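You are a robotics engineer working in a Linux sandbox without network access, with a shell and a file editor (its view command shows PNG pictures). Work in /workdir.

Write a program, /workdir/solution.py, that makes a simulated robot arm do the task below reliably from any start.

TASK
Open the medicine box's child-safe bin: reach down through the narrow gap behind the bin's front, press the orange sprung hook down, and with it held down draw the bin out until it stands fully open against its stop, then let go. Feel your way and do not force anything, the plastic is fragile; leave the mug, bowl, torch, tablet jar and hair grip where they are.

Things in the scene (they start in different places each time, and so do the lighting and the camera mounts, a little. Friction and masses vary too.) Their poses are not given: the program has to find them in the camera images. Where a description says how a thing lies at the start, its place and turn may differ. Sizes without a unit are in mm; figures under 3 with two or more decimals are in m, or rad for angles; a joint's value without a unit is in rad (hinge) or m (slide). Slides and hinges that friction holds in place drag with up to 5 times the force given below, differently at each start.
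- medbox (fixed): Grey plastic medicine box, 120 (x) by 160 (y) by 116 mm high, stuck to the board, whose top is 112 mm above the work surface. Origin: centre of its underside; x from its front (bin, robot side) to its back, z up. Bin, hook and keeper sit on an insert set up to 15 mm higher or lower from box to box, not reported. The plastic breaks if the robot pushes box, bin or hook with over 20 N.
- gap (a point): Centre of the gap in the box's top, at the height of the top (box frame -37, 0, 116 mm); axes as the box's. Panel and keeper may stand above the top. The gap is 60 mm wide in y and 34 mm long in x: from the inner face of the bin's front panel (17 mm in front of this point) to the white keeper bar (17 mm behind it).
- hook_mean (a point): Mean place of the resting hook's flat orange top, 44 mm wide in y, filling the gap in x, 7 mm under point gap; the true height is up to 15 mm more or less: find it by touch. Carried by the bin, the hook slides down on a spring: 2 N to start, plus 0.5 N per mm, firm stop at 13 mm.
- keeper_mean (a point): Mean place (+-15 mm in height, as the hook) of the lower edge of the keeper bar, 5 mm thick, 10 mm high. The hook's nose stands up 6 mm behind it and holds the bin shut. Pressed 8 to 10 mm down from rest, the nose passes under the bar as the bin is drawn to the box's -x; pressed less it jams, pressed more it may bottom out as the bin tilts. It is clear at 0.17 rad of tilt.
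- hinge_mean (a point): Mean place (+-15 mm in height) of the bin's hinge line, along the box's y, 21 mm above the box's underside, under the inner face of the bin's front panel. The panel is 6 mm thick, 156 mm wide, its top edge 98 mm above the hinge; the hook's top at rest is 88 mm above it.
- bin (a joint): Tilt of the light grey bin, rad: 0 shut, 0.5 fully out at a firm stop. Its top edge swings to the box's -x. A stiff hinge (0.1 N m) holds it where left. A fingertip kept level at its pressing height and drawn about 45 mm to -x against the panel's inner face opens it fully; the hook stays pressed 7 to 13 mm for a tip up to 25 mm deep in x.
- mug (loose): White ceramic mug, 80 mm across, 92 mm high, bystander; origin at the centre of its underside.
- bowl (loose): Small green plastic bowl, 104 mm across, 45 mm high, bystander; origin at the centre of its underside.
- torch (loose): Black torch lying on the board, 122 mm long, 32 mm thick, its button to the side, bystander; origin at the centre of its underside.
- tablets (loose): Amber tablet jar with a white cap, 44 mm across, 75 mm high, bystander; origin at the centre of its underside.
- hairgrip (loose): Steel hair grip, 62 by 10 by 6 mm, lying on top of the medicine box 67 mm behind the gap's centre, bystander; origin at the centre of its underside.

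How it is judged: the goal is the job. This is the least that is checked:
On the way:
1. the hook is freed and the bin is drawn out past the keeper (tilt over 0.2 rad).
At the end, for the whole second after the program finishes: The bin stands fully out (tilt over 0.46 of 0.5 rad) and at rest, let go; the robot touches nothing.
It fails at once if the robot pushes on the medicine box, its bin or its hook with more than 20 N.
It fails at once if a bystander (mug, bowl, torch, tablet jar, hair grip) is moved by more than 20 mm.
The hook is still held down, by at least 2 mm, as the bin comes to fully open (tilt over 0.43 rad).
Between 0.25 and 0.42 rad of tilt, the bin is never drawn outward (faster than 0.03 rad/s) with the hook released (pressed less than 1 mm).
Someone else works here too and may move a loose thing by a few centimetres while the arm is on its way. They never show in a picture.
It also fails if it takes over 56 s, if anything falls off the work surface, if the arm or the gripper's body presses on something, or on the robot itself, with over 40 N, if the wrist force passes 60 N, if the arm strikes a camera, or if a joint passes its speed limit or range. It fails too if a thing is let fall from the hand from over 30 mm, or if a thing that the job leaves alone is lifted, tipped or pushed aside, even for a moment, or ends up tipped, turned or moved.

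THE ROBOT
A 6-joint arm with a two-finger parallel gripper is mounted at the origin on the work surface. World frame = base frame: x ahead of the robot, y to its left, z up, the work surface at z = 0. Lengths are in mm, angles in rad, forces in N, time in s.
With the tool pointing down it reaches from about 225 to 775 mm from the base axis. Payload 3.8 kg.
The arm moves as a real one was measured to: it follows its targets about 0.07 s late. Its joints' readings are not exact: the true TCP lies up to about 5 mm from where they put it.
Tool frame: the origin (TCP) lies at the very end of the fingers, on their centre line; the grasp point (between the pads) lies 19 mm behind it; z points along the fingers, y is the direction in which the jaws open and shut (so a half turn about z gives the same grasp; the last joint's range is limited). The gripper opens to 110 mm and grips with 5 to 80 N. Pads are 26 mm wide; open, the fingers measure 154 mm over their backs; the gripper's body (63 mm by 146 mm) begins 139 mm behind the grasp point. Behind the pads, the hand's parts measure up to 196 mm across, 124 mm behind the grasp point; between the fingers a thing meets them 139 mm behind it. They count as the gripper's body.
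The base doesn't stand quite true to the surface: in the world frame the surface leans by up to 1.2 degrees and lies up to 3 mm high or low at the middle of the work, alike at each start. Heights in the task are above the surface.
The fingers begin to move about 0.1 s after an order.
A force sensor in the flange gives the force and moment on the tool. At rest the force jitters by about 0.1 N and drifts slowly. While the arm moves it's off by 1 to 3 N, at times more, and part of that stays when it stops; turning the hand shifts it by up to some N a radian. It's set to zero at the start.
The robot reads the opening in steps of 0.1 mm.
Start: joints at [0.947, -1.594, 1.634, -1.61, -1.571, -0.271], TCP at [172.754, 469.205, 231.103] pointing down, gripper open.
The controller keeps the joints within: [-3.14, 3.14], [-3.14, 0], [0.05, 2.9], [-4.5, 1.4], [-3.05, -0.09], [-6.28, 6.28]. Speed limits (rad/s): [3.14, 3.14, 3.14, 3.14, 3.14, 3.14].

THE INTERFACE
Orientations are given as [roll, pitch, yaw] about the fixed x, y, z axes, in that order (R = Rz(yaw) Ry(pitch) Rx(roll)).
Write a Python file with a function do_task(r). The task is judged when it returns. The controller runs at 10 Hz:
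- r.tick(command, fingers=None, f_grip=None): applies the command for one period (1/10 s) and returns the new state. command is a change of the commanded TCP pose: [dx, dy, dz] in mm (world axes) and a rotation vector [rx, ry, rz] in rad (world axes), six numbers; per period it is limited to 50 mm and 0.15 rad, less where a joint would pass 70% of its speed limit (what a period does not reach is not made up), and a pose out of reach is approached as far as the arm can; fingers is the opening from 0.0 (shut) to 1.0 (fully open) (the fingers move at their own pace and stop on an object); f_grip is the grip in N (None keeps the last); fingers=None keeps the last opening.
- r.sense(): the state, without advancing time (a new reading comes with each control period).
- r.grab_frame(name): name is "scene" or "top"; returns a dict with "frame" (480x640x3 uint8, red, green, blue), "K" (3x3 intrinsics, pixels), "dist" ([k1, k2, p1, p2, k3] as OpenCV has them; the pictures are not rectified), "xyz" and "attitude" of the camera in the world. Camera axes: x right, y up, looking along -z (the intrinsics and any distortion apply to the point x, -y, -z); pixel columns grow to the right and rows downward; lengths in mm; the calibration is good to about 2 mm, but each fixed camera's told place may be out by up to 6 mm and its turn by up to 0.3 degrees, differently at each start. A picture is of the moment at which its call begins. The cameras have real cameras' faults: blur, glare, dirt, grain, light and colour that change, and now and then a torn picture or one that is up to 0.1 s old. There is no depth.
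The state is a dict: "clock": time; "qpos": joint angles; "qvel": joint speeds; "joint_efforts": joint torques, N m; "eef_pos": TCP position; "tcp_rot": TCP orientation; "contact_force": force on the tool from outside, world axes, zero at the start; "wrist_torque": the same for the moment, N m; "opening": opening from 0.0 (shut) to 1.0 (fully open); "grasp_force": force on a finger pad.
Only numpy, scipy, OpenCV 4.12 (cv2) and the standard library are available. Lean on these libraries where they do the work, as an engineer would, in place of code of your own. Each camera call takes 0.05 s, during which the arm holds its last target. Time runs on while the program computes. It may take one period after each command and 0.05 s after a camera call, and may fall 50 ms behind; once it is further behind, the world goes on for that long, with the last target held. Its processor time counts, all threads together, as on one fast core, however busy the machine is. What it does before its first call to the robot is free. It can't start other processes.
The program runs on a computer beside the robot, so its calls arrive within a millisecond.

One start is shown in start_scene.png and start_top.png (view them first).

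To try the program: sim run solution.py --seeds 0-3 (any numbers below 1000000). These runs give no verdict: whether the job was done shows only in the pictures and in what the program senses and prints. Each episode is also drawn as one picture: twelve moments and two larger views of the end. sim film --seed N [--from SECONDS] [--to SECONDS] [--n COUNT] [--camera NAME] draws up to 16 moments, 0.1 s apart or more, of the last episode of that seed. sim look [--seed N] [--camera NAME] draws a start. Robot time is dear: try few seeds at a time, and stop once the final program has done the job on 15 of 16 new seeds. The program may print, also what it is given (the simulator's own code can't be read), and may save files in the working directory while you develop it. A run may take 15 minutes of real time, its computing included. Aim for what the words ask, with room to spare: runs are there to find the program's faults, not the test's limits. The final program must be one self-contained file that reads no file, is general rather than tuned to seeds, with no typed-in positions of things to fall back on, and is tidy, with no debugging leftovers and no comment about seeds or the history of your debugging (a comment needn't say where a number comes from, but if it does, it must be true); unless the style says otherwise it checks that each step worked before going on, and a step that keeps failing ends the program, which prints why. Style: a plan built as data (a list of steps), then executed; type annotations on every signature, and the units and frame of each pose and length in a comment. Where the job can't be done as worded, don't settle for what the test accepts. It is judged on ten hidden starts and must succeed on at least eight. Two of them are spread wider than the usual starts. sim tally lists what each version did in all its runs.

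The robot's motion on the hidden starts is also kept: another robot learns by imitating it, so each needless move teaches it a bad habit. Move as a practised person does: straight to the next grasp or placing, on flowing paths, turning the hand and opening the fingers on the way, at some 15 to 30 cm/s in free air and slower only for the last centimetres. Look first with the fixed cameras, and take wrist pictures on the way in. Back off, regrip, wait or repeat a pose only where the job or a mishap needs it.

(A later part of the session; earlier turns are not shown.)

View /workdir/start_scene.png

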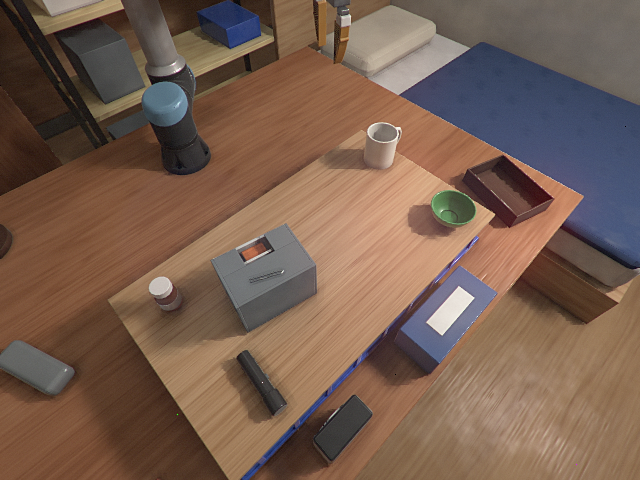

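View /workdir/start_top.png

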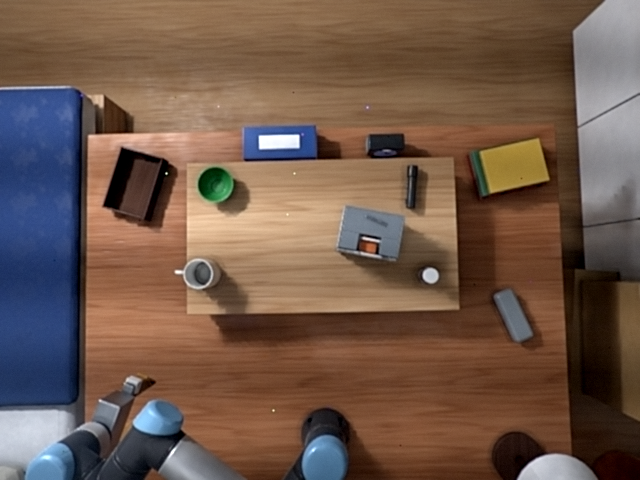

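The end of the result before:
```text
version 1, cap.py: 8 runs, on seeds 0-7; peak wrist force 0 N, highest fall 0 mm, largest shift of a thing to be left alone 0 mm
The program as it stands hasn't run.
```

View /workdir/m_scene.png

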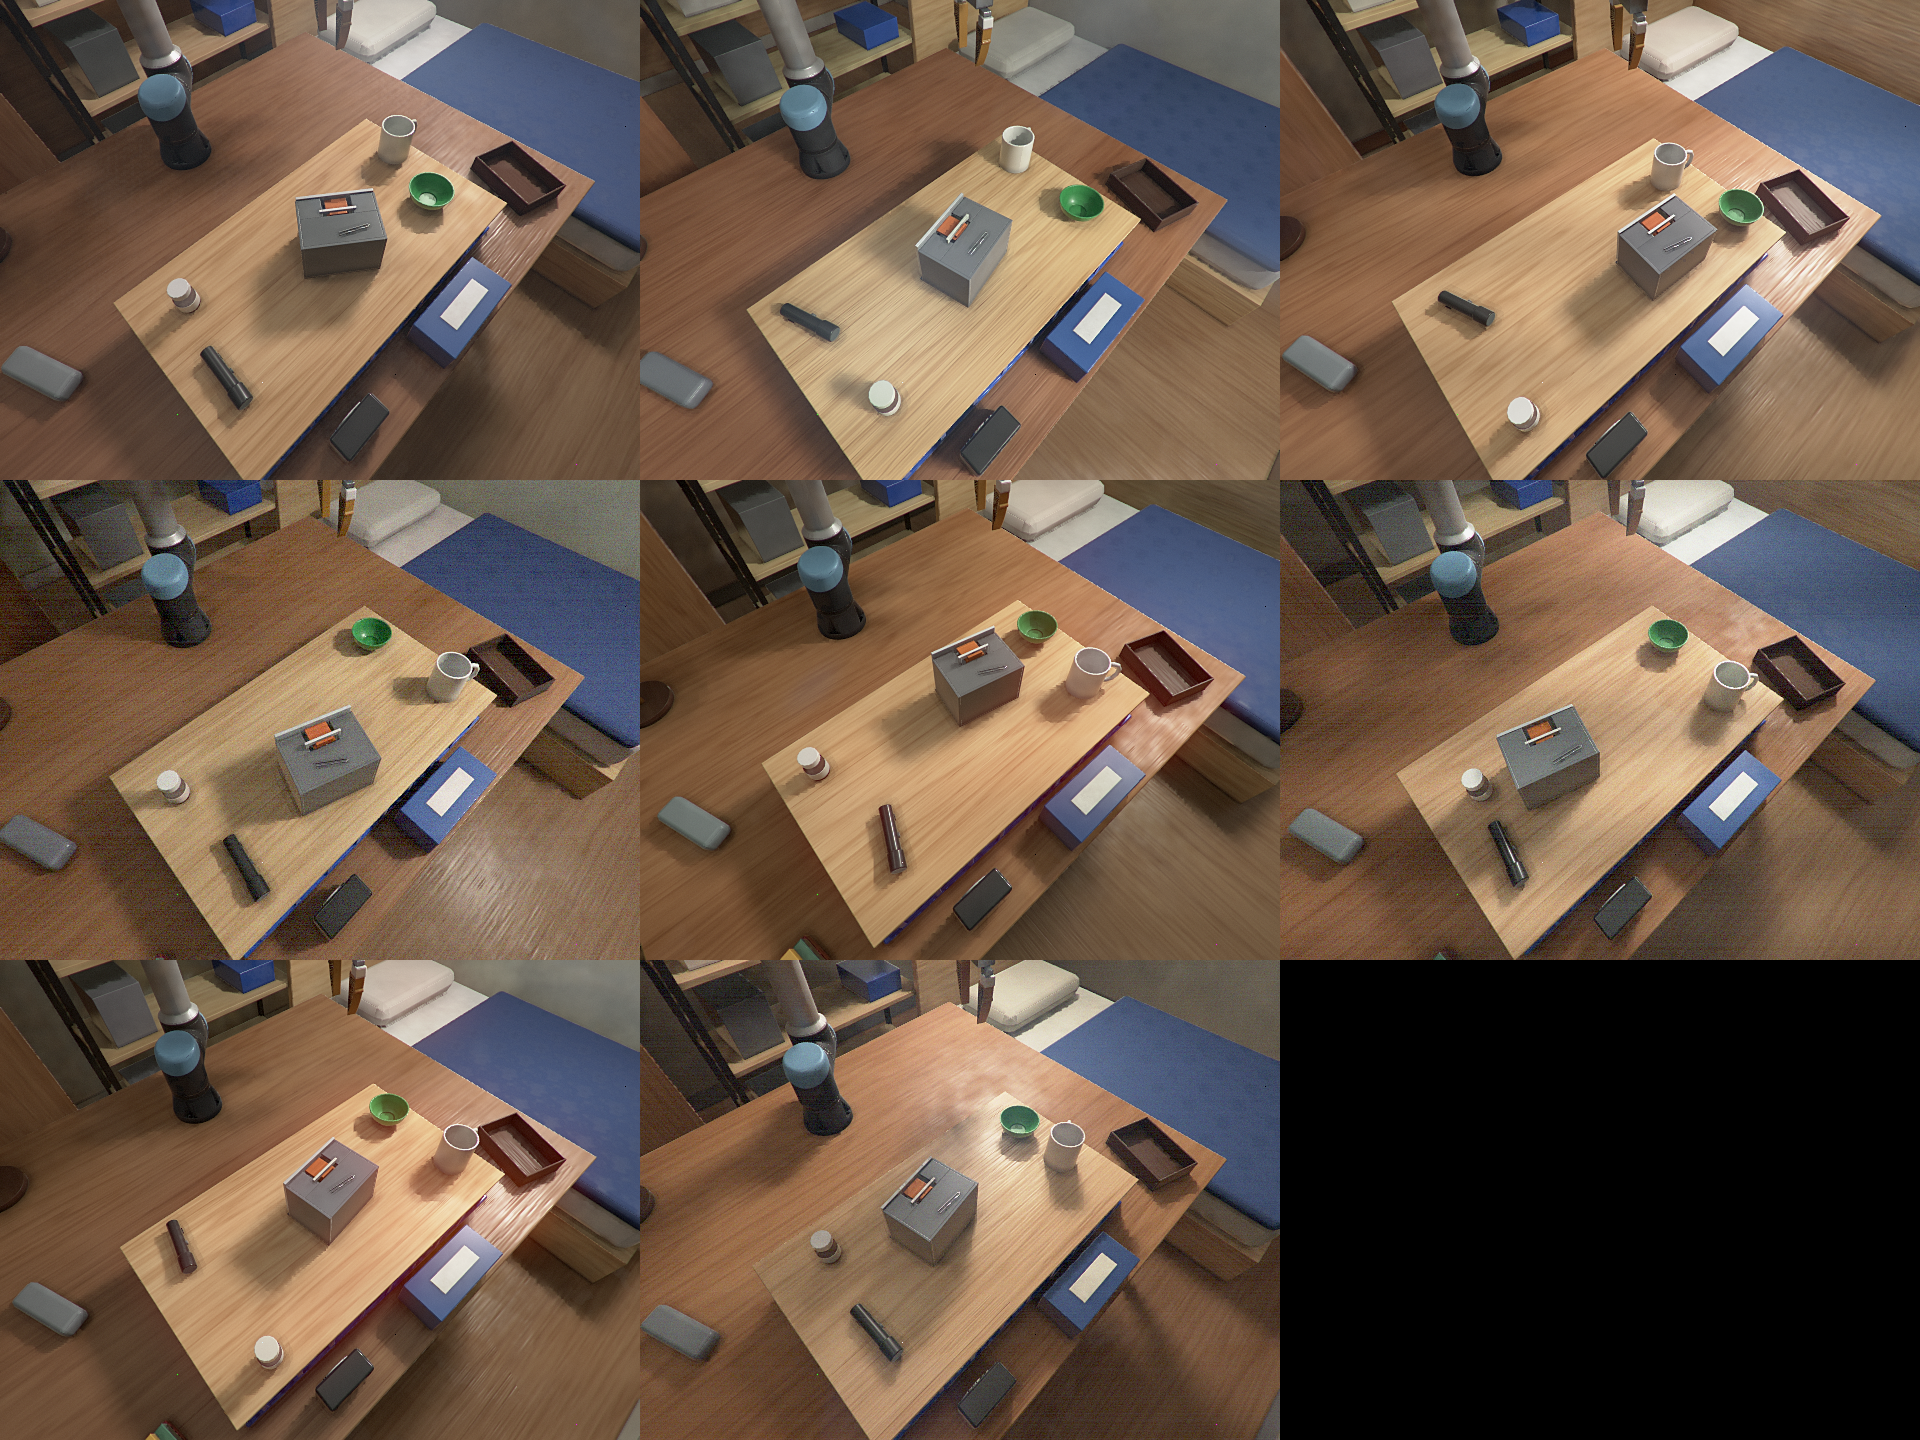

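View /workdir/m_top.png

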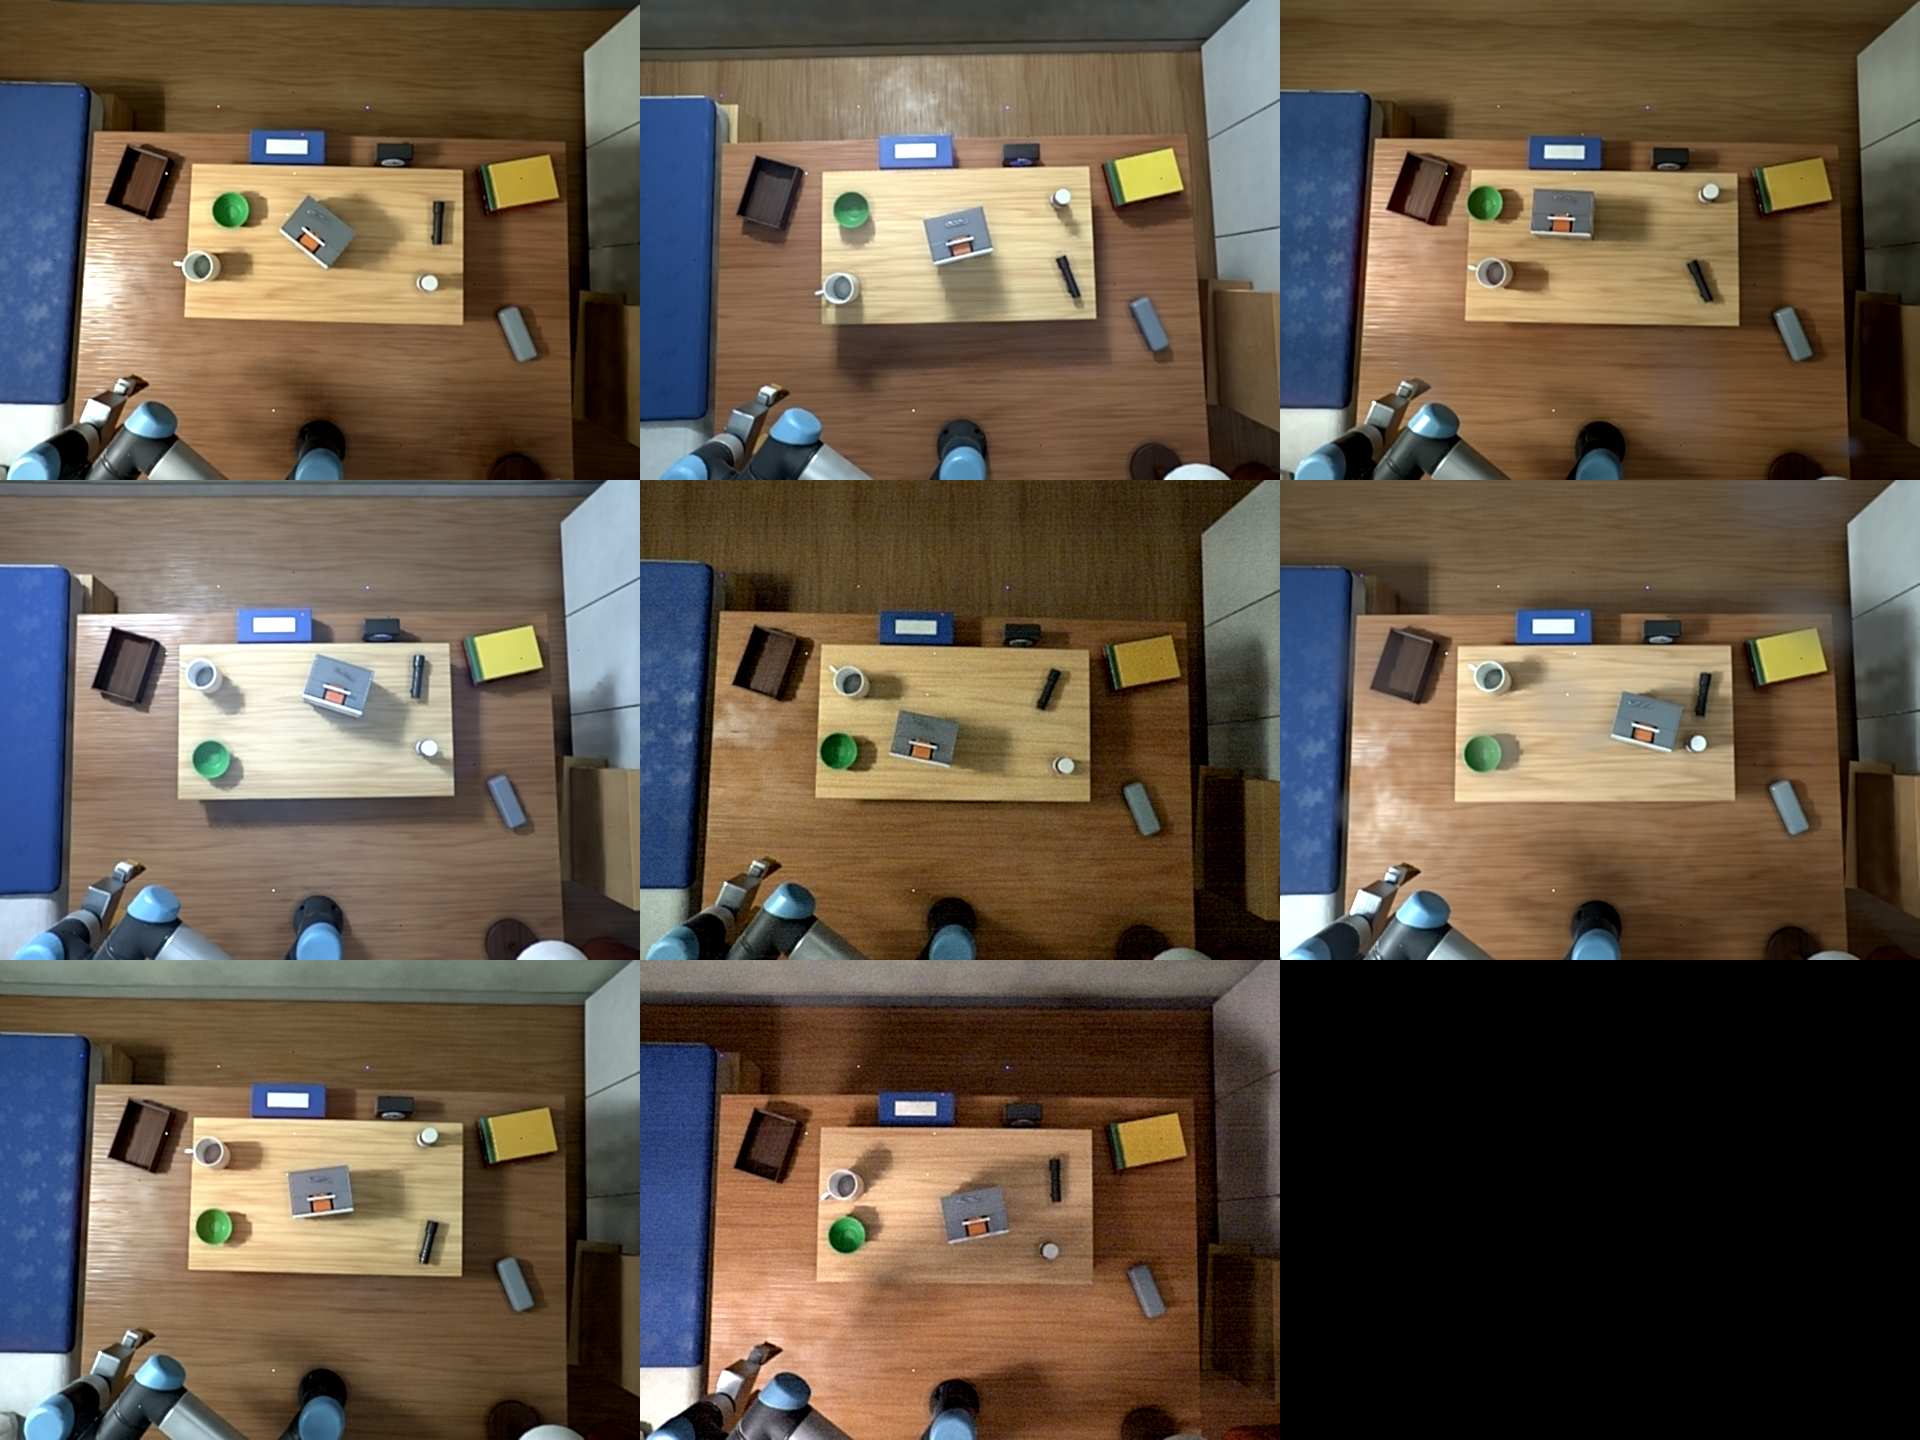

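```bash
cd /workdir; cat > mont2.py <<'E'
import pickle,glob,cv2,numpy as np
fs=sorted(glob.glob('data/c_*.pkl'))
D=[pickle.load(open(f,'rb')) for f in fs]
cs=[(340,232),(325,245),(385,245),(328,278),(338,195),(270,275),(330,228),(290,248)]
ct=[(317,232),(318,236),(283,213),(340,205),(284,258),(367,240),(321,231),(335,255)]
for n,c,h in(('scene',cs,60),('top',ct,48)):
    im=[cv2.resize(np.mean([f['frame'] for f in d[n]],0).astype(np.uint8)[y-h:y+h,x-h:x+h,::-1],(480,480),interpolation=cv2.INTER_CUBIC) for d,(x,y) in zip(D,c)]
    cv2.imwrite(f'm_{n}.png',np.vstack([np.hstack(im[:4]),np.hstack(im[4:])]))
E
python3 mont2.py; sim look --seed 0 --camera foo; sim look --seed 0
```

View /workdir/m_scene.png

View /workdir/m_top.png

```text
picture: /workdir/pics/look_2.png
refused: cameras: scene, top
```

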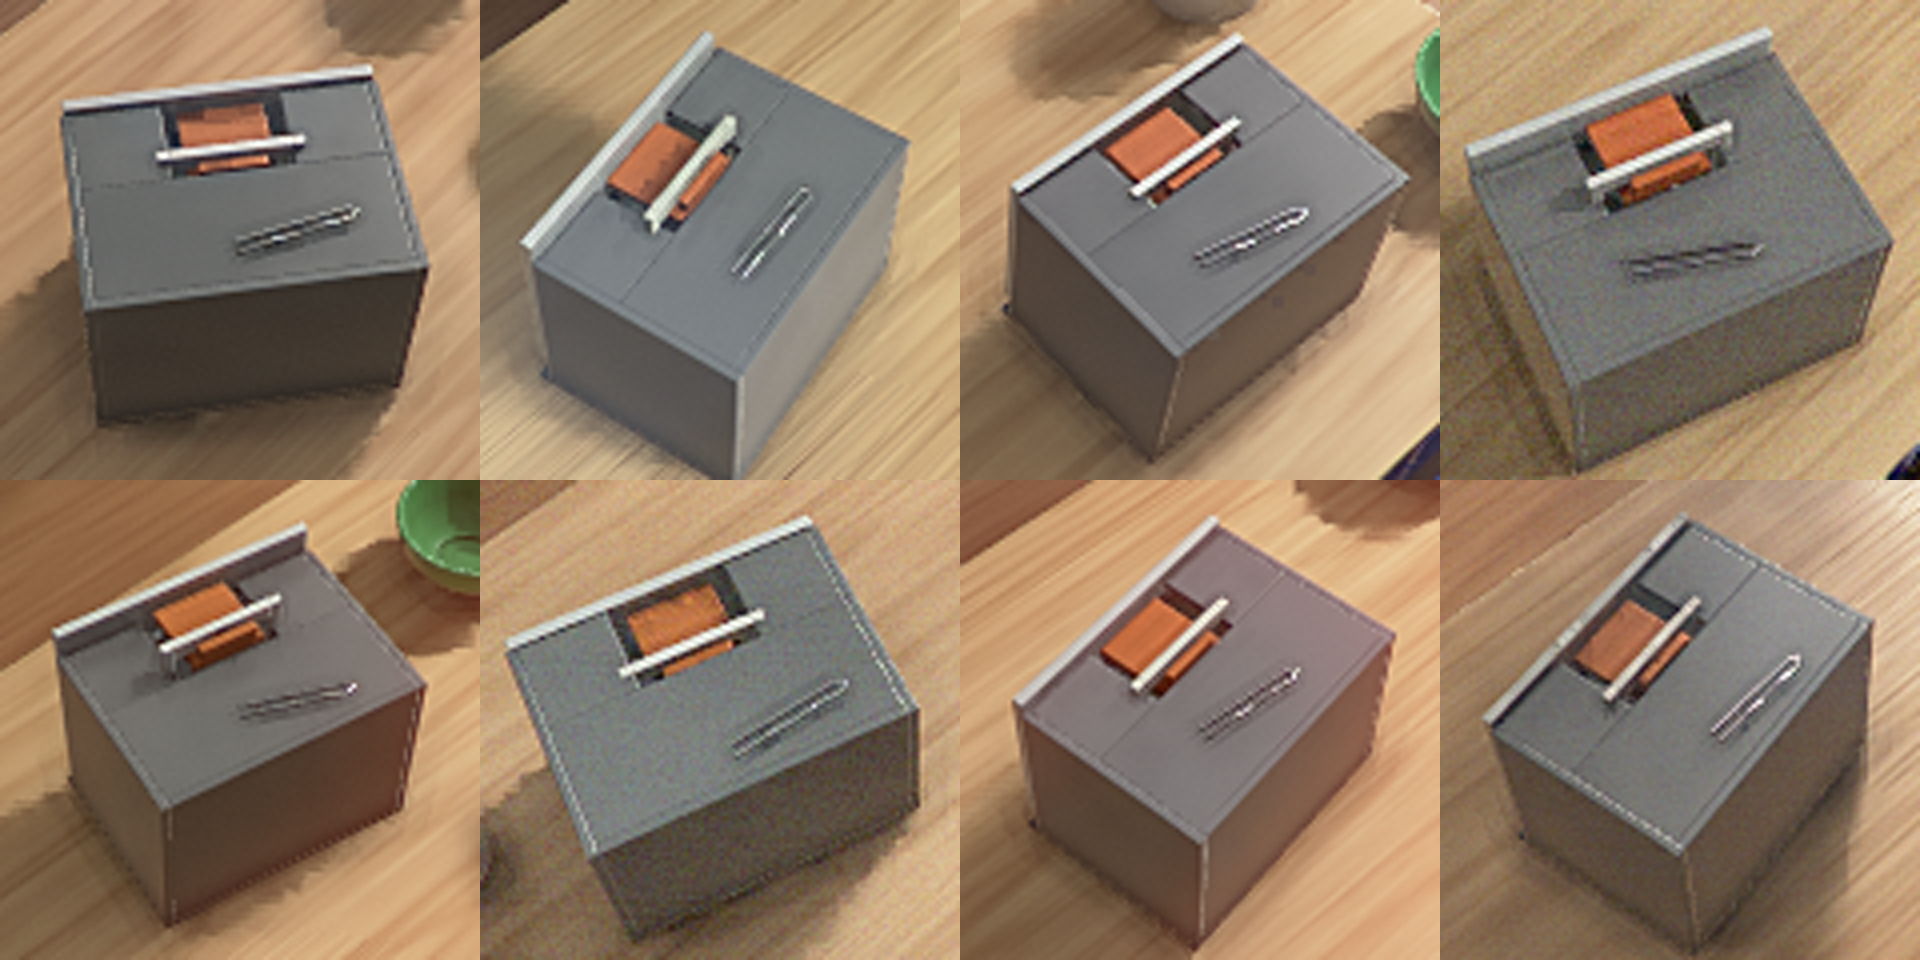

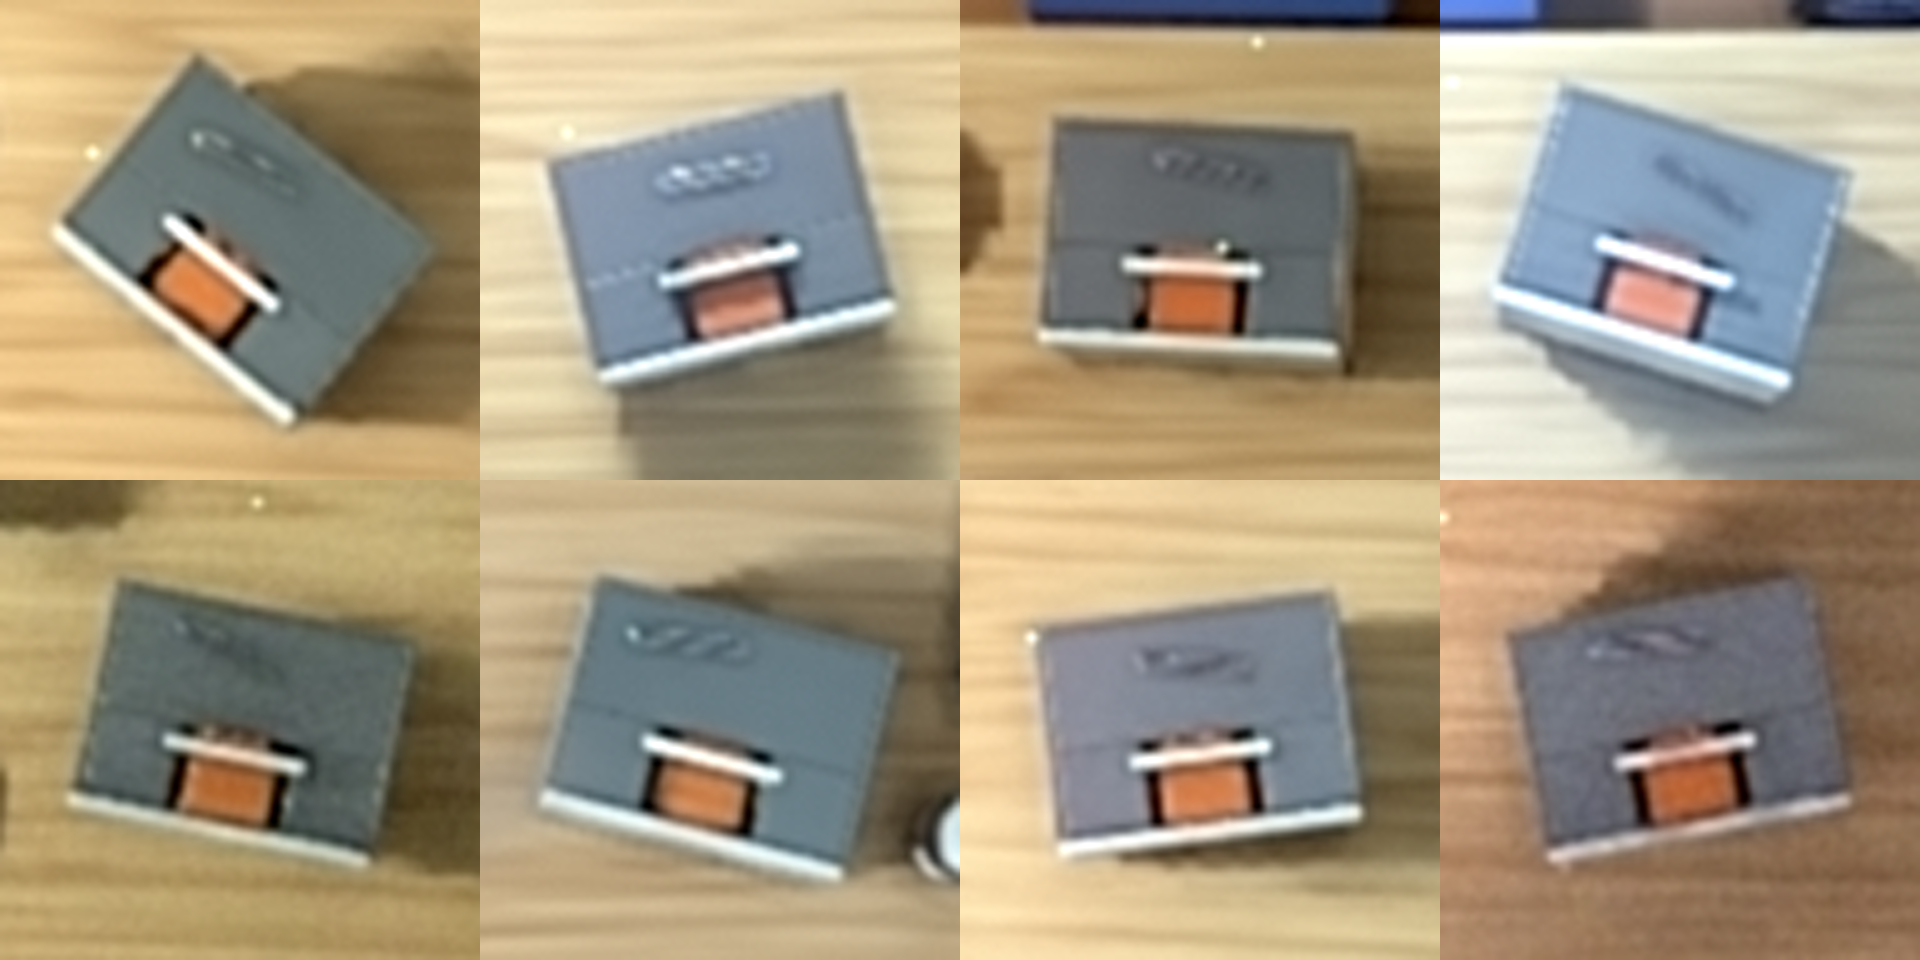

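```bash
cd /workdir; cat > fing.py <<'E'
import numpy as np, pickle
from scipy.spatial.transform import Rotation as Ro
def do_task(r):
    s=r.sense(); p=np.array(s['eef_pos']); yaw=s['tcp_rot'][2]
    log=[]; shots=[]
    def go(q,y,T):
        nonlocal p,yaw
        n=int(T*10); p0=p.copy(); y0=yaw
        for i in range(1,n+1):
            t=i/n; u=t**3*(10-15*t+6*t*t)
            pn=p0+(np.array(q)-p0)*u; yn=y0+(y-y0)*u
            s=r.tick([*(pn-p),0,0,yn-yaw],fingers=0.0,f_grip=20); p=pn; yaw=yn; log.append((p.copy(),s))
        for i in range(4): log.append((p.copy(),r.tick([0]*6)))
        shots.append(({n:[r.grab_frame(n) for _ in range(3)] for n in('scene','top')},r.sense()))
    go([300,300,400],yaw,1.5)
    go([680,-90,560],-np.pi+0.85,3)
    go([680,-90,560],-np.pi/2+0.85,2)
    go([480,0,300],-np.pi/2,2.5)
    go([480,0,300],-np.pi,2)
    for i in range(12): log.append((p-[0,0,2*(i+1)],r.tick([0,0,-2,0,0,0])))
    for i in range(5): log.append((p-[0,0,24],r.tick([0,0,0,0,0,0])))
    pickle.dump((log,shots),open('/workdir/data/fing.pkl','wb'))
    for p,s in log: print(round(s['clock'],2),np.round(p,1),np.round(s['eef_pos']-p,2),np.round(s['contact_force'],2),np.round(s['wrist_torque'],3),round(s['opening'],3))
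E
sim run fing.py --seeds 0 --film; python3 -c "
import pickle,cv2,numpy as np
l,S=pickle.load(open('data/fing.pkl','rb'))
f=lambda s,n:np.mean([x['frame'] for x in s[0][n]],0).astype(np.uint8)[:,:,::-1]
cv2.imwrite('a.png',np.vstack([np.hstack([f(S[1],'scene'),f(S[2],'scene'),f(S[3],'top')]),np.hstack([f(S[3],'scene'),f(S[4],'scene'),f(S[4],'top')])]))
"
```

View /workdir/a.png

```text
seed 0: ran (17.5 s)
  peaks (forces smoothed over 0.04 s; joint_speed as a share of its limit): {'wrist_N': 2.06, 'joint_speed': 0.69}
  printed:
    0.1 [173.1 468.8 231.6] [-0.21  0.26 -0.29] [-0.14 -0.15  0.09] [ 0.005  0.007 -0.003] 1.0
    0.2 [175.2 466.  234.3] [-1.37  1.68 -1.82] [-1.06  0.71 -0.5 ] [0.039 0.039 0.004] 0.765
    0.3 [180.1 459.4 240.9] [-3.2   4.07 -4.28] [-0.95  0.41 -0.22] [0.044 0.057 0.002] 0.403
    0.4 [188.3 448.6 251.7] [-5.26  6.86 -7.06] [-1.14  0.67  0.08] [ 0.06   0.042 -0.01 ] 0.076
    0.5 [199.5 433.7 266.5] [-7.18  9.58 -9.7 ] [-0.44  0.62 -0.18] [ 0.065  0.035 -0.001] 0.009
    0.6 [213.1 415.5 284.7] [ -8.7   11.84 -11.82] [-1.19  0.27 -0.49] [ 0.064  0.017 -0.001] 0.004
    0.7 [228.4 395.1 305. ] [ -9.67  13.36 -13.18] [-1.37  0.4  -0.3 ] [0.054 0.002 0.004] 0.004
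    0.8 [244.3 374.1 326.1] [ -9.99  13.93 -13.65] [-0.87  0.76 -0.83] [ 0.034 -0.021  0.   ] 0.004
    0.9 [259.6 353.7 346.4] [ -9.63  13.5  -13.15] [-0.71 -0.38 -0.42] [ 0.015 -0.029  0.002] 0.004
    1.0 [273.3 335.5 364.6] [ -8.63  12.13 -11.77] [ 0.22  0.39 -0.88] [-0.015 -0.033  0.003] 0.004
    1.1 [284.5 320.6 379.4] [-7.08  9.95 -9.65] [ 0.1   0.03 -0.27] [-0.035 -0.037 -0.001] 0.004
    1.2 [292.6 309.8 390.2] [-5.15  7.27 -7.04] [ 0.95  0.91 -0.37] [-0.047 -0.046  0.01 ] 0.004
    1.3 [297.6 303.3 396.8] [-3.11  4.44 -4.3 ] [-0.85 -0.32  0.1 ] [-0.052 -0.033 -0.003] 0.004
    1.4 [299.7 300.5 399.5] [-1.3   1.95 -1.87] [ 0.13  0.92 -0.56] [-0.038 -0.043  0.004] 0.004
    1.5 [300. 300. 400.] [-0.16  0.36 -0.33] [-0.1   0.39 -0.22] [-0.017 -0.032  0.002] 0.004
    1.6 [300. 300. 400.] [0.07 0.01 0.01] [-0.25  0.68 -0.55] [-0.005 -0.011  0.006] 0.004
    1.7 [300. 300. 400.] [ 0.02 -0.01 -0.  ] [ 0.01  0.26 -0.43] [ 0.006 -0.005  0.006] 0.004
    1.8 [300. 300. 400.] [ 0.   -0.01  0.  ] [ 0.01  0.41 -0.3 ] [0.015 0.001 0.004] 0.004
    1.9 [300. 300. 400.] [-0. -0.  0.] [ 0.03  0.71 -0.37] [ 0.014 -0.001  0.005] 0.004
    2.3 [300.1 299.9 400.1] [-0.08  0.08 -0.03] [-0.28  0.64 -0.38] [ 0.018  0.005 -0.001] 0.004
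    2.4 [301.  299.  400.4] [-0.57  0.56 -0.23] [-0.26  0.71 -0.61] [0.027 0.01  0.011] 0.004
    2.5 [303.3 296.7 401.4] [-1.44  1.45 -0.59] [-0.53  0.32 -0.39] [0.03  0.017 0.002] 0.004
    2.6 [307.3 292.5 403.1] [-2.62  2.66 -1.07] [-0.53  0.19 -0.26] [0.039 0.022 0.006] 0.004
    2.7 [313.5 286.2 405.7] [-4.    4.1  -1.65] [-0.5   1.05 -0.97] [0.043 0.034 0.003] 0.004
    2.8 [322.  277.4 409.3] [-5.51  5.68 -2.28] [ 0.37  0.44 -1.06] [ 0.04   0.031 -0.005] 0.004
    2.9 [333.  266.2 413.9] [-7.06  7.33 -2.96] [ 0.33 -0.09  0.09] [0.045 0.016 0.008] 0.004
    3.0 [346.3 252.5 419.5] [-8.62  8.98 -3.58] [-0.8  -1.16  0.16] [0.052 0.02  0.006] 0.004
    3.1 [362.  236.4 426.1] [-10.1   10.58  -4.19] [0.71 1.66 0.3 ] [0.046 0.01  0.005] 0.004
    3.2 [379.8 218.1 433.6] [-11.46  12.05  -4.75] [-0.5  -0.2  -0.25] [0.05  0.017 0.002] 0.004
    3.3 [399.4 198.  441.9] [-12.66  13.37  -5.22] [ 0.37 -0.11 -0.63] [0.05  0.005 0.004] 0.004
    3.4 [420.6 176.2 450.8] [-13.67  14.47  -5.61] [-0.44 -0.28  0.64] [ 0.045 -0.005  0.001] 0.004
    3.5 [443.1 153.2 460.2] [-14.44  15.32  -5.89] [ 1.43  0.99 -1.06] [ 0.035 -0.024  0.007] 0.004
    3.6 [466.3 129.3 470. ] [-14.96  15.9   -6.04] [-0.28  0.38 -1.54] [ 0.02  -0.037 -0.001] 0.004
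    3.7 [490. 105. 480.] [-15.21  16.19  -6.05] [ 0.91 -0.49  0.54] [ 0.023 -0.061  0.013] 0.004
    3.8 [513.7  80.7 490. ] [-15.16  16.18  -5.88] [ 1.81 -0.51  0.9 ] [ 0.007 -0.078  0.006] 0.004
    3.9 [536.9  56.8 499.8] [-14.77  15.87  -5.36] [ 1.88 -0.84 -1.02] [-0.003 -0.117  0.012] 0.004
    4.0 [559.4  33.8 509.2] [-16.86  18.43  -5.7 ] [ 1.49 -0.31  0.1 ] [-0.173 -0.287  0.009] 0.004
    4.1 [580.6  12.  518.1] [-23.01  22.92 -10.64] [ 2.16 -0.28  0.98] [ 0.099 -0.122  0.017] 0.004
    4.2 [600.2  -8.1 526.4] [-29.25  21.91 -21.98] [ 2.97 -1.26  1.  ] [-0.058 -0.136  0.014] 0.004
    4.3 [618.  -26.4 533.9] [-36.41  20.78 -33.34] [ 2.24 -0.83  0.35] [-0.049 -0.051  0.007] 0.004
    4.4 [633.7 -42.5 540.5] [-42.75  19.68 -43.24] [ 0.99 -0.07  0.19] [-0.056 -0.014  0.006] 0.004
    4.5 [647.  -56.2 546.1] [-48.    18.54 -52.02] [ 2.26 -0.63 -0.38] [-0.067  0.008  0.005] 0.004
    4.6 [658.  -67.4 550.7] [-52.2   17.38 -59.4 ] [ 2.64 -0.16  0.02] [-0.053  0.027  0.004] 0.004
    4.7 [666.5 -76.2 554.3] [-55.36  16.2  -65.27] [ 1.88 -1.17  0.44] [-0.048  0.029  0.017] 0.004
    4.8 [672.7 -82.5 556.9] [-57.5   15.02 -69.64] [ 2.   -0.84 -0.45] [-0.047  0.053  0.013] 0.004
    4.9 [676.7 -86.7 558.6] [-58.71  13.89 -72.59] [ 2.55 -0.83  0.12] [-0.047  0.061  0.006] 0.004
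    5.0 [679.  -89.  559.6] [-59.17  12.87 -74.33] [ 2.26 -0.84  0.11] [-0.036  0.078  0.011] 0.004
    5.1 [679.9 -89.9 559.9] [-59.14  12.08 -75.09] [ 1.94 -0.74 -0.17] [-0.035  0.073  0.006] 0.004
    5.2 [680. -90. 560.] [-58.94  11.61 -75.27] [ 1.84 -0.84 -0.07] [-0.027  0.085  0.012] 0.004
    5.3 [680. -90. 560.] [-58.89  11.52 -75.27] [ 2.17 -0.53  0.07] [-0.019  0.079  0.007] 0.004
    5.4 [680. -90. 560.] [-58.89  11.53 -75.26] [ 1.9  -0.49  0.06] [-0.014  0.094  0.01 ] 0.004
    5.5 [680. -90. 560.] [-58.89  11.54 -75.25] [ 1.82 -0.73 -0.02] [-0.012  0.088  0.013] 0.004
    5.6 [680. -90. 560.] [-58.89  11.54 -75.25] [ 1.82 -1.12  0.09] [-0.015  0.096  0.008] 0.004
    6.0 [680. -90. 560.] [-58.89  11.55 -75.25] [ 2.44 -0.59  0.54] [-0.008  0.088  0.009] 0.004
    6.1 [680. -90. 560.] [-58.89  11.55 -75.25] [ 2.12 -0.08  0.46] [-0.004  0.088  0.01 ] 0.004
    6.2 [680. -90. 560.] [-58.89  11.56 -75.26] [ 2.13 -0.46  0.46] [-0.008  0.079  0.007] 0.004
    6.3 [680. -90. 560.] [-58.91  11.58 -75.29] [ 1.3  -0.68  0.22] [-0.005  0.099  0.014] 0.004
    6.4 [680. -90. 560.] [-58.99  11.59 -75.38] [ 1.3  -0.29 -0.15] [-0.018  0.104  0.013] 0.004
    6.5 [680. -90. 560.] [-59.13  11.61 -75.57] [ 0.13 -0.02  0.03] [-0.022  0.133  0.001] 0.004
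    6.6 [680. -90. 560.] [-59.39  11.64 -75.92] [ 0.   -0.29  0.19] [-0.043  0.15  -0.003] 0.004
    6.7 [680. -90. 560.] [-59.83  11.7  -76.51] [0.86 0.35 0.91] [-0.037  0.166 -0.005] 0.004
    6.8 [680. -90. 560.] [-60.47  11.79 -77.36] [-1.8   0.12  0.23] [-0.068  0.208 -0.007] 0.004
    6.9 [680. -90. 560.] [-61.31  11.91 -78.52] [-2.98 -0.04  2.2 ] [-0.106  0.208 -0.005] 0.004
    7.0 [680. -90. 560.] [-62.33  12.07 -79.9 ] [-3.36  0.3   0.65] [-0.129  0.252  0.   ] 0.004
    7.1 [680. -90. 560.] [-63.47  12.26 -81.47] [-4.02  0.19  1.15] [-0.173  0.266  0.004] 0.004
    7.2 [680. -90. 560.] [-64.68  12.47 -83.1 ] [-5.34 -0.57  0.46] [-0.19   0.26   0.009] 0.004
    7.3 [680. -90. 560.] [-65.85  12.68 -84.68] [-5.81 -1.66  0.03] [-0.253  0.277  0.002] 0.004
    7.4 [680. -90. 560.] [-66.9   12.88 -86.11] [-6.42 -1.75  1.24] [-0.266  0.289  0.021] 0.004
    7.5 [680. -90. 560.] [-67.78  13.05 -87.29] [-6.68 -2.21  0.75] [-0.273  0.276  0.029] 0.004
    7.6 [680. -90. 560.] [-68.45  13.17 -88.19] [-6.89 -2.54  0.04] [-0.297  0.277  0.026] 0.004
    7.7 [680. -90. 560.] [-68.9   13.26 -88.79] [-7.2  -2.72  0.1 ] [-0.303  0.275  0.028] 0.004
    7.8 [680. -90. 560.] [-69.13  13.31 -89.11] [-6.84 -2.55  0.34] [-0.316  0.27   0.025] 0.004
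    7.9 [680. -90. 560.] [-69.23  13.33 -89.23] [-7.24 -2.79  0.41] [-0.314  0.272  0.034] 0.004
    8.0 [680. -90. 560.] [-69.26  13.34 -89.24] [-7.11 -2.94  0.43] [-0.308  0.276  0.03 ] 0.004
    8.1 [680. -90. 560.] [-69.26  13.34 -89.24] [-6.81 -2.69  0.63] [-0.31   0.271  0.032] 0.004
    8.2 [680. -90. 560.] [-69.26  13.34 -89.23] [-6.9  -3.17  0.35] [-0.305  0.275  0.029] 0.004
    8.3 [680. -90. 560.] [-69.26  13.34 -89.23] [-6.82 -3.01  0.16] [-0.312  0.276  0.026] 0.004
    8.7 [679.9 -89.9 559.8] [-69.13  13.27 -89.18] [-6.94 -3.08  0.47] [-0.312  0.267  0.029] 0.004
    8.8 [679.1 -89.6 558.8] [-68.51  12.98 -88.64] [-6.75 -3.15  0.53] [-0.324  0.249  0.024] 0.004
    8.9 [677.1 -88.7 556.3] [-67.69  12.63 -87.61] [-7.22 -3.49  0.37] [-0.329  0.249  0.025] 0.004
    9.0 [673.6 -87.1 551.7] [-66.71  12.19 -86.19] [-7.26 -3.79  1.28] [-0.333  0.255  0.024] 0.004
    9.1 [668.4 -84.8 544.9] [-65.59  11.68 -84.62] [-7.42 -3.17  0.67] [-0.323  0.247  0.022] 0.004
    9.2 [661.3 -81.6 535.8] [-64.4   11.14 -83.01] [-6.6 -3.8  0.4] [-0.326  0.238  0.019] 0.004
    9.3 [652.5 -77.6 524.2] [-63.23  10.61 -81.44] [-6.77 -3.26  0.17] [-0.315  0.24   0.026] 0.004
    9.4 [641.9 -72.9 510.5] [-62.13  10.11 -79.98] [-7.55 -2.93  1.8 ] [-0.311  0.255  0.023] 0.004
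    9.5 [629.8 -67.4 494.8] [-61.17   9.7  -78.7 ] [-7.04 -2.16  0.85] [-0.281  0.245  0.014] 0.004
    9.6 [616.5 -61.4 477.5] [-60.38   9.35 -77.66] [-4.38 -3.1   2.36] [-0.286  0.251  0.014] 0.004
    9.7 [602.3 -55.  459. ] [-59.81   9.1  -76.9 ] [-5.42 -1.42  0.34] [-0.251  0.261  0.01 ] 0.004
    9.8 [587.5 -48.4 439.7] [-59.46   8.94 -76.43] [-5.46 -1.05  0.92] [-0.24   0.255  0.005] 0.004
    9.9 [572.5 -41.6 420.3] [-59.36   8.9  -76.28] [-6.3  -0.25 -0.2 ] [-0.21   0.265  0.005] 0.004
    10.0 [557.7 -35.  401. ] [-59.51   8.98 -76.47] [-4.84  0.52 -0.41] [-0.191  0.286  0.009] 0.004
    10.1 [543.5 -28.6 382.5] [-59.9    9.16 -76.98] [-3.61 -0.69  0.43] [-0.171  0.271  0.006] 0.004
    10.2 [530.2 -22.6 365.2] [-60.52   9.44 -77.78] [-4.76  0.47 -0.53] [-0.159  0.297 -0.001] 0.004
    10.3 [518.1 -17.1 349.5] [-61.35   9.81 -78.84] [-3.67 -0.87  0.92] [-0.133  0.281  0.004] 0.004
    10.4 [507.5 -12.4 335.8] [-62.34  10.26 -80.14] [-4.09  0.55  0.6 ] [-0.122  0.281 -0.001] 0.004
    10.5 [498.7  -8.4 324.2] [-63.46  10.76 -81.6 ] [-3.07 -0.41  1.21] [-0.119  0.279 -0.001] 0.004
    10.6 [491.6  -5.2 315.1] [-64.65  11.29 -83.15] [-2.34 -0.39  0.52] [-0.103  0.286 -0.006] 0.004
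    10.7 [486.4  -2.9 308.3] [-65.86  11.83 -84.72] [-1.9  -0.26  1.12] [-0.085  0.278 -0.002] 0.004
    10.8 [482.9  -1.3 303.7] [-67.    12.34 -86.21] [-3.42 -0.66  0.24] [-0.084  0.272  0.001] 0.004
    10.9 [ 4.809e+02 -4.000e-01  3.012e+02] [-68.    12.79 -87.52] [-2.15  0.03  0.19] [-0.088  0.264 -0.003] 0.004
    11.0 [ 4.801e+02 -1.000e-01  3.002e+02] [-68.73  13.12 -88.48] [-2.12  0.18 -0.46] [-0.082  0.261  0.004] 0.004
    11.1 [480.   0. 300.] [-69.19  13.32 -89.11] [-2.48 -0.37  0.04] [-0.102  0.27  -0.009] 0.004
    11.2 [480.   0. 300.] [-69.27  13.35 -89.23] [-2.41  0.03  0.13] [-0.105  0.257 -0.01 ] 0.004
    11.3 [480.   0. 300.] [-69.26  13.35 -89.23] [-2.49 -0.02  0.19] [-0.1    0.261 -0.01 ] 0.004
    11.4 [480.   0. 300.] [-69.26  13.35 -89.24] [-2.73 -0.11  0.46] [-0.1    0.25  -0.005] 0.004
    11.5 [480.   0. 300.] [-69.26  13.35 -89.24] [-2.71  0.2  -0.07] [-0.102  0.252 -0.012] 0.004
    11.9 [480.   0. 300.] [-69.26  13.33 -89.23] [-2.33 -0.07 -0.06] [-0.105  0.243 -0.005] 0.004
    12.0 [480.   0. 300.] [-69.26  13.33 -89.23] [-2.35 -0.13  0.05] [-0.101  0.239 -0.008] 0.004
    12.1 [480.   0. 300.] [-69.25  13.33 -89.24] [-2.34 -0.13 -0.12] [-0.095  0.242 -0.001] 0.004
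    12.2 [480.   0. 300.] [-69.25  13.32 -89.24] [-1.79 -0.14  0.78] [-0.077  0.238  0.004] 0.004
    12.3 [480.   0. 300.] [-69.26  13.32 -89.24] [-2.02  0.56 -0.07] [-0.071  0.228  0.001] 0.004
    12.4 [480.   0. 300.] [-69.26  13.31 -89.24] [-1.92  0.52 -0.23] [-0.054  0.22  -0.008] 0.004
    12.5 [480.   0. 300.] [-69.27  13.32 -89.24] [-0.18  0.88  0.31] [-0.04   0.172  0.004] 0.004
    12.6 [480.   0. 300.] [-69.27  13.32 -89.24] [1.   0.75 0.85] [-0.021  0.167  0.005] 0.004
    12.7 [480.   0. 300.] [-69.28  13.33 -89.24] [ 1.21 -1.17  0.3 ] [-0.002  0.133  0.011] 0.004
    12.8 [480.   0. 300.] [-69.28  13.34 -89.24] [ 1.84 -0.34  0.3 ] [0.014 0.087 0.016] 0.004
    12.9 [480.   0. 300.] [-69.28  13.34 -89.26] [ 2.89 -1.27 -0.13] [0.004 0.067 0.02 ] 0.004
    13.0 [480.   0. 300.] [-69.29  13.36 -89.25] [ 4.14 -2.76  0.38] [0.023 0.012 0.034] 0.004
    13.1 [480.   0. 300.] [-69.28  13.36 -89.24] [ 4.72 -2.01 -0.41] [ 0.017 -0.013  0.038] 0.004
    13.2 [480.   0. 300.] [-69.27  13.36 -89.23] [ 4.78 -3.51  0.82] [ 0.003 -0.04   0.047] 0.004
    13.3 [480.   0. 300.] [-69.26  13.36 -89.24] [ 5.79 -4.58 -0.58] [ 0.002 -0.079  0.047] 0.004
    13.4 [480.   0. 300.] [-69.26  13.36 -89.24] [ 5.37 -4.68  0.08] [ 0.003 -0.089  0.061] 0.004
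    13.5 [480.   0. 300.] [-69.25  13.35 -89.22] [ 5.25 -4.91  0.1 ] [-0.001 -0.106  0.062] 0.004
    13.6 [480.   0. 300.] [-69.25  13.35 -89.23] [ 5.51 -5.64 -0.09] [-0.028 -0.122  0.078] 0.004
    13.7 [480.   0. 300.] [-69.25  13.35 -89.24] [ 5.84 -5.88  0.01] [-0.034 -0.131  0.073] 0.004
    13.8 [480.   0. 300.] [-69.24  13.34 -89.24] [ 5.56 -6.06  0.23] [-0.029 -0.136  0.076] 0.004
    13.9 [480.   0. 300.] [-69.25  13.34 -89.24] [ 5.69 -5.85  0.28] [-0.022 -0.121  0.076] 0.004
    14.0 [480.   0. 300.] [-69.26  13.34 -89.24] [ 5.94 -5.68  0.14] [-0.026 -0.137  0.08 ] 0.004
    14.1 [480.   0. 300.] [-69.26  13.34 -89.24] [ 5.58 -5.67  0.47] [-0.025 -0.132  0.069] 0.004
    14.2 [480.   0. 300.] [-69.26  13.34 -89.24] [ 5.94 -5.61  0.12] [-0.022 -0.129  0.08 ] 0.004
    14.6 [480.   0. 298.] [-69.2   13.32 -87.96] [ 5.79 -5.4   0.46] [-0.037 -0.141  0.074] 0.004
    14.7 [480.   0. 296.] [-69.25  13.34 -87.92] [ 5.83 -5.75  0.14] [-0.022 -0.122  0.08 ] 0.004
    14.8 [480.   0. 294.] [-69.26  13.34 -87.93] [ 5.58 -5.82  0.35] [-0.023 -0.132  0.076] 0.004
    14.9 [480.   0. 292.] [-69.26  13.34 -87.93] [ 5.34 -6.01  0.22] [-0.031 -0.133  0.07 ] 0.004
    15.0 [480.   0. 290.] [-69.26  13.34 -87.93] [ 5.34 -5.82  0.08] [-0.019 -0.118  0.071] 0.004
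    15.1 [480.   0. 288.] [-69.26  13.34 -87.93] [ 5.63 -5.17  0.79] [-0.028 -0.12   0.07 ] 0.004
    15.2 [480.   0. 286.] [-69.26  13.34 -87.93] [ 5.35 -6.08  0.52] [-0.033 -0.128  0.077] 0.004
    15.3 [480.   0. 284.] [-69.26  13.34 -87.93] [ 5.62 -5.86  0.25] [-0.031 -0.128  0.073] 0.004
    15.4 [480.   0. 282.] [-69.26  13.34 -87.93] [ 5.53 -5.83  0.43] [-0.029 -0.127  0.073] 0.004
    15.5 [480.   0. 280.] [-69.26  13.34 -87.93] [ 5.69 -6.06  0.44] [-0.031 -0.114  0.079] 0.004
    15.6 [480.   0. 278.] [-69.26  13.34 -87.93] [ 5.85 -6.39  0.55] [-0.019 -0.136  0.074] 0.004
    15.7 [480.   0. 276.] [-69.26  13.34 -87.93] [ 5.84 -5.48  0.53] [-0.019 -0.139  0.08 ] 0.004
    15.8 [480.   0. 276.] [-69.32  13.36 -89.21] [ 5.72 -5.37 -0.06] [-0.012 -0.132  0.076] 0.004
    15.9 [480.   0. 276.] [-69.27  13.34 -89.25] [ 5.86 -5.54  0.13] [-0.022 -0.135  0.081] 0.004
    16.0 [480.   0. 276.] [-69.26  13.34 -89.24] [ 5.95 -5.45  0.29] [-0.015 -0.122  0.075] 0.004
    16.1 [480.   0. 276.] [-69.26  13.34 -89.24] [ 6.12 -5.32  0.54] [-0.011 -0.125  0.077] 0.004
    16.2 [480.   0. 276.] [-69.26  13.34 -89.23] [ 5.76 -5.51  0.13] [-0.012 -0.131  0.082] 0.004
seed 0 drawn, picture: /workdir/pics/film_9_0.png
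1 run
```

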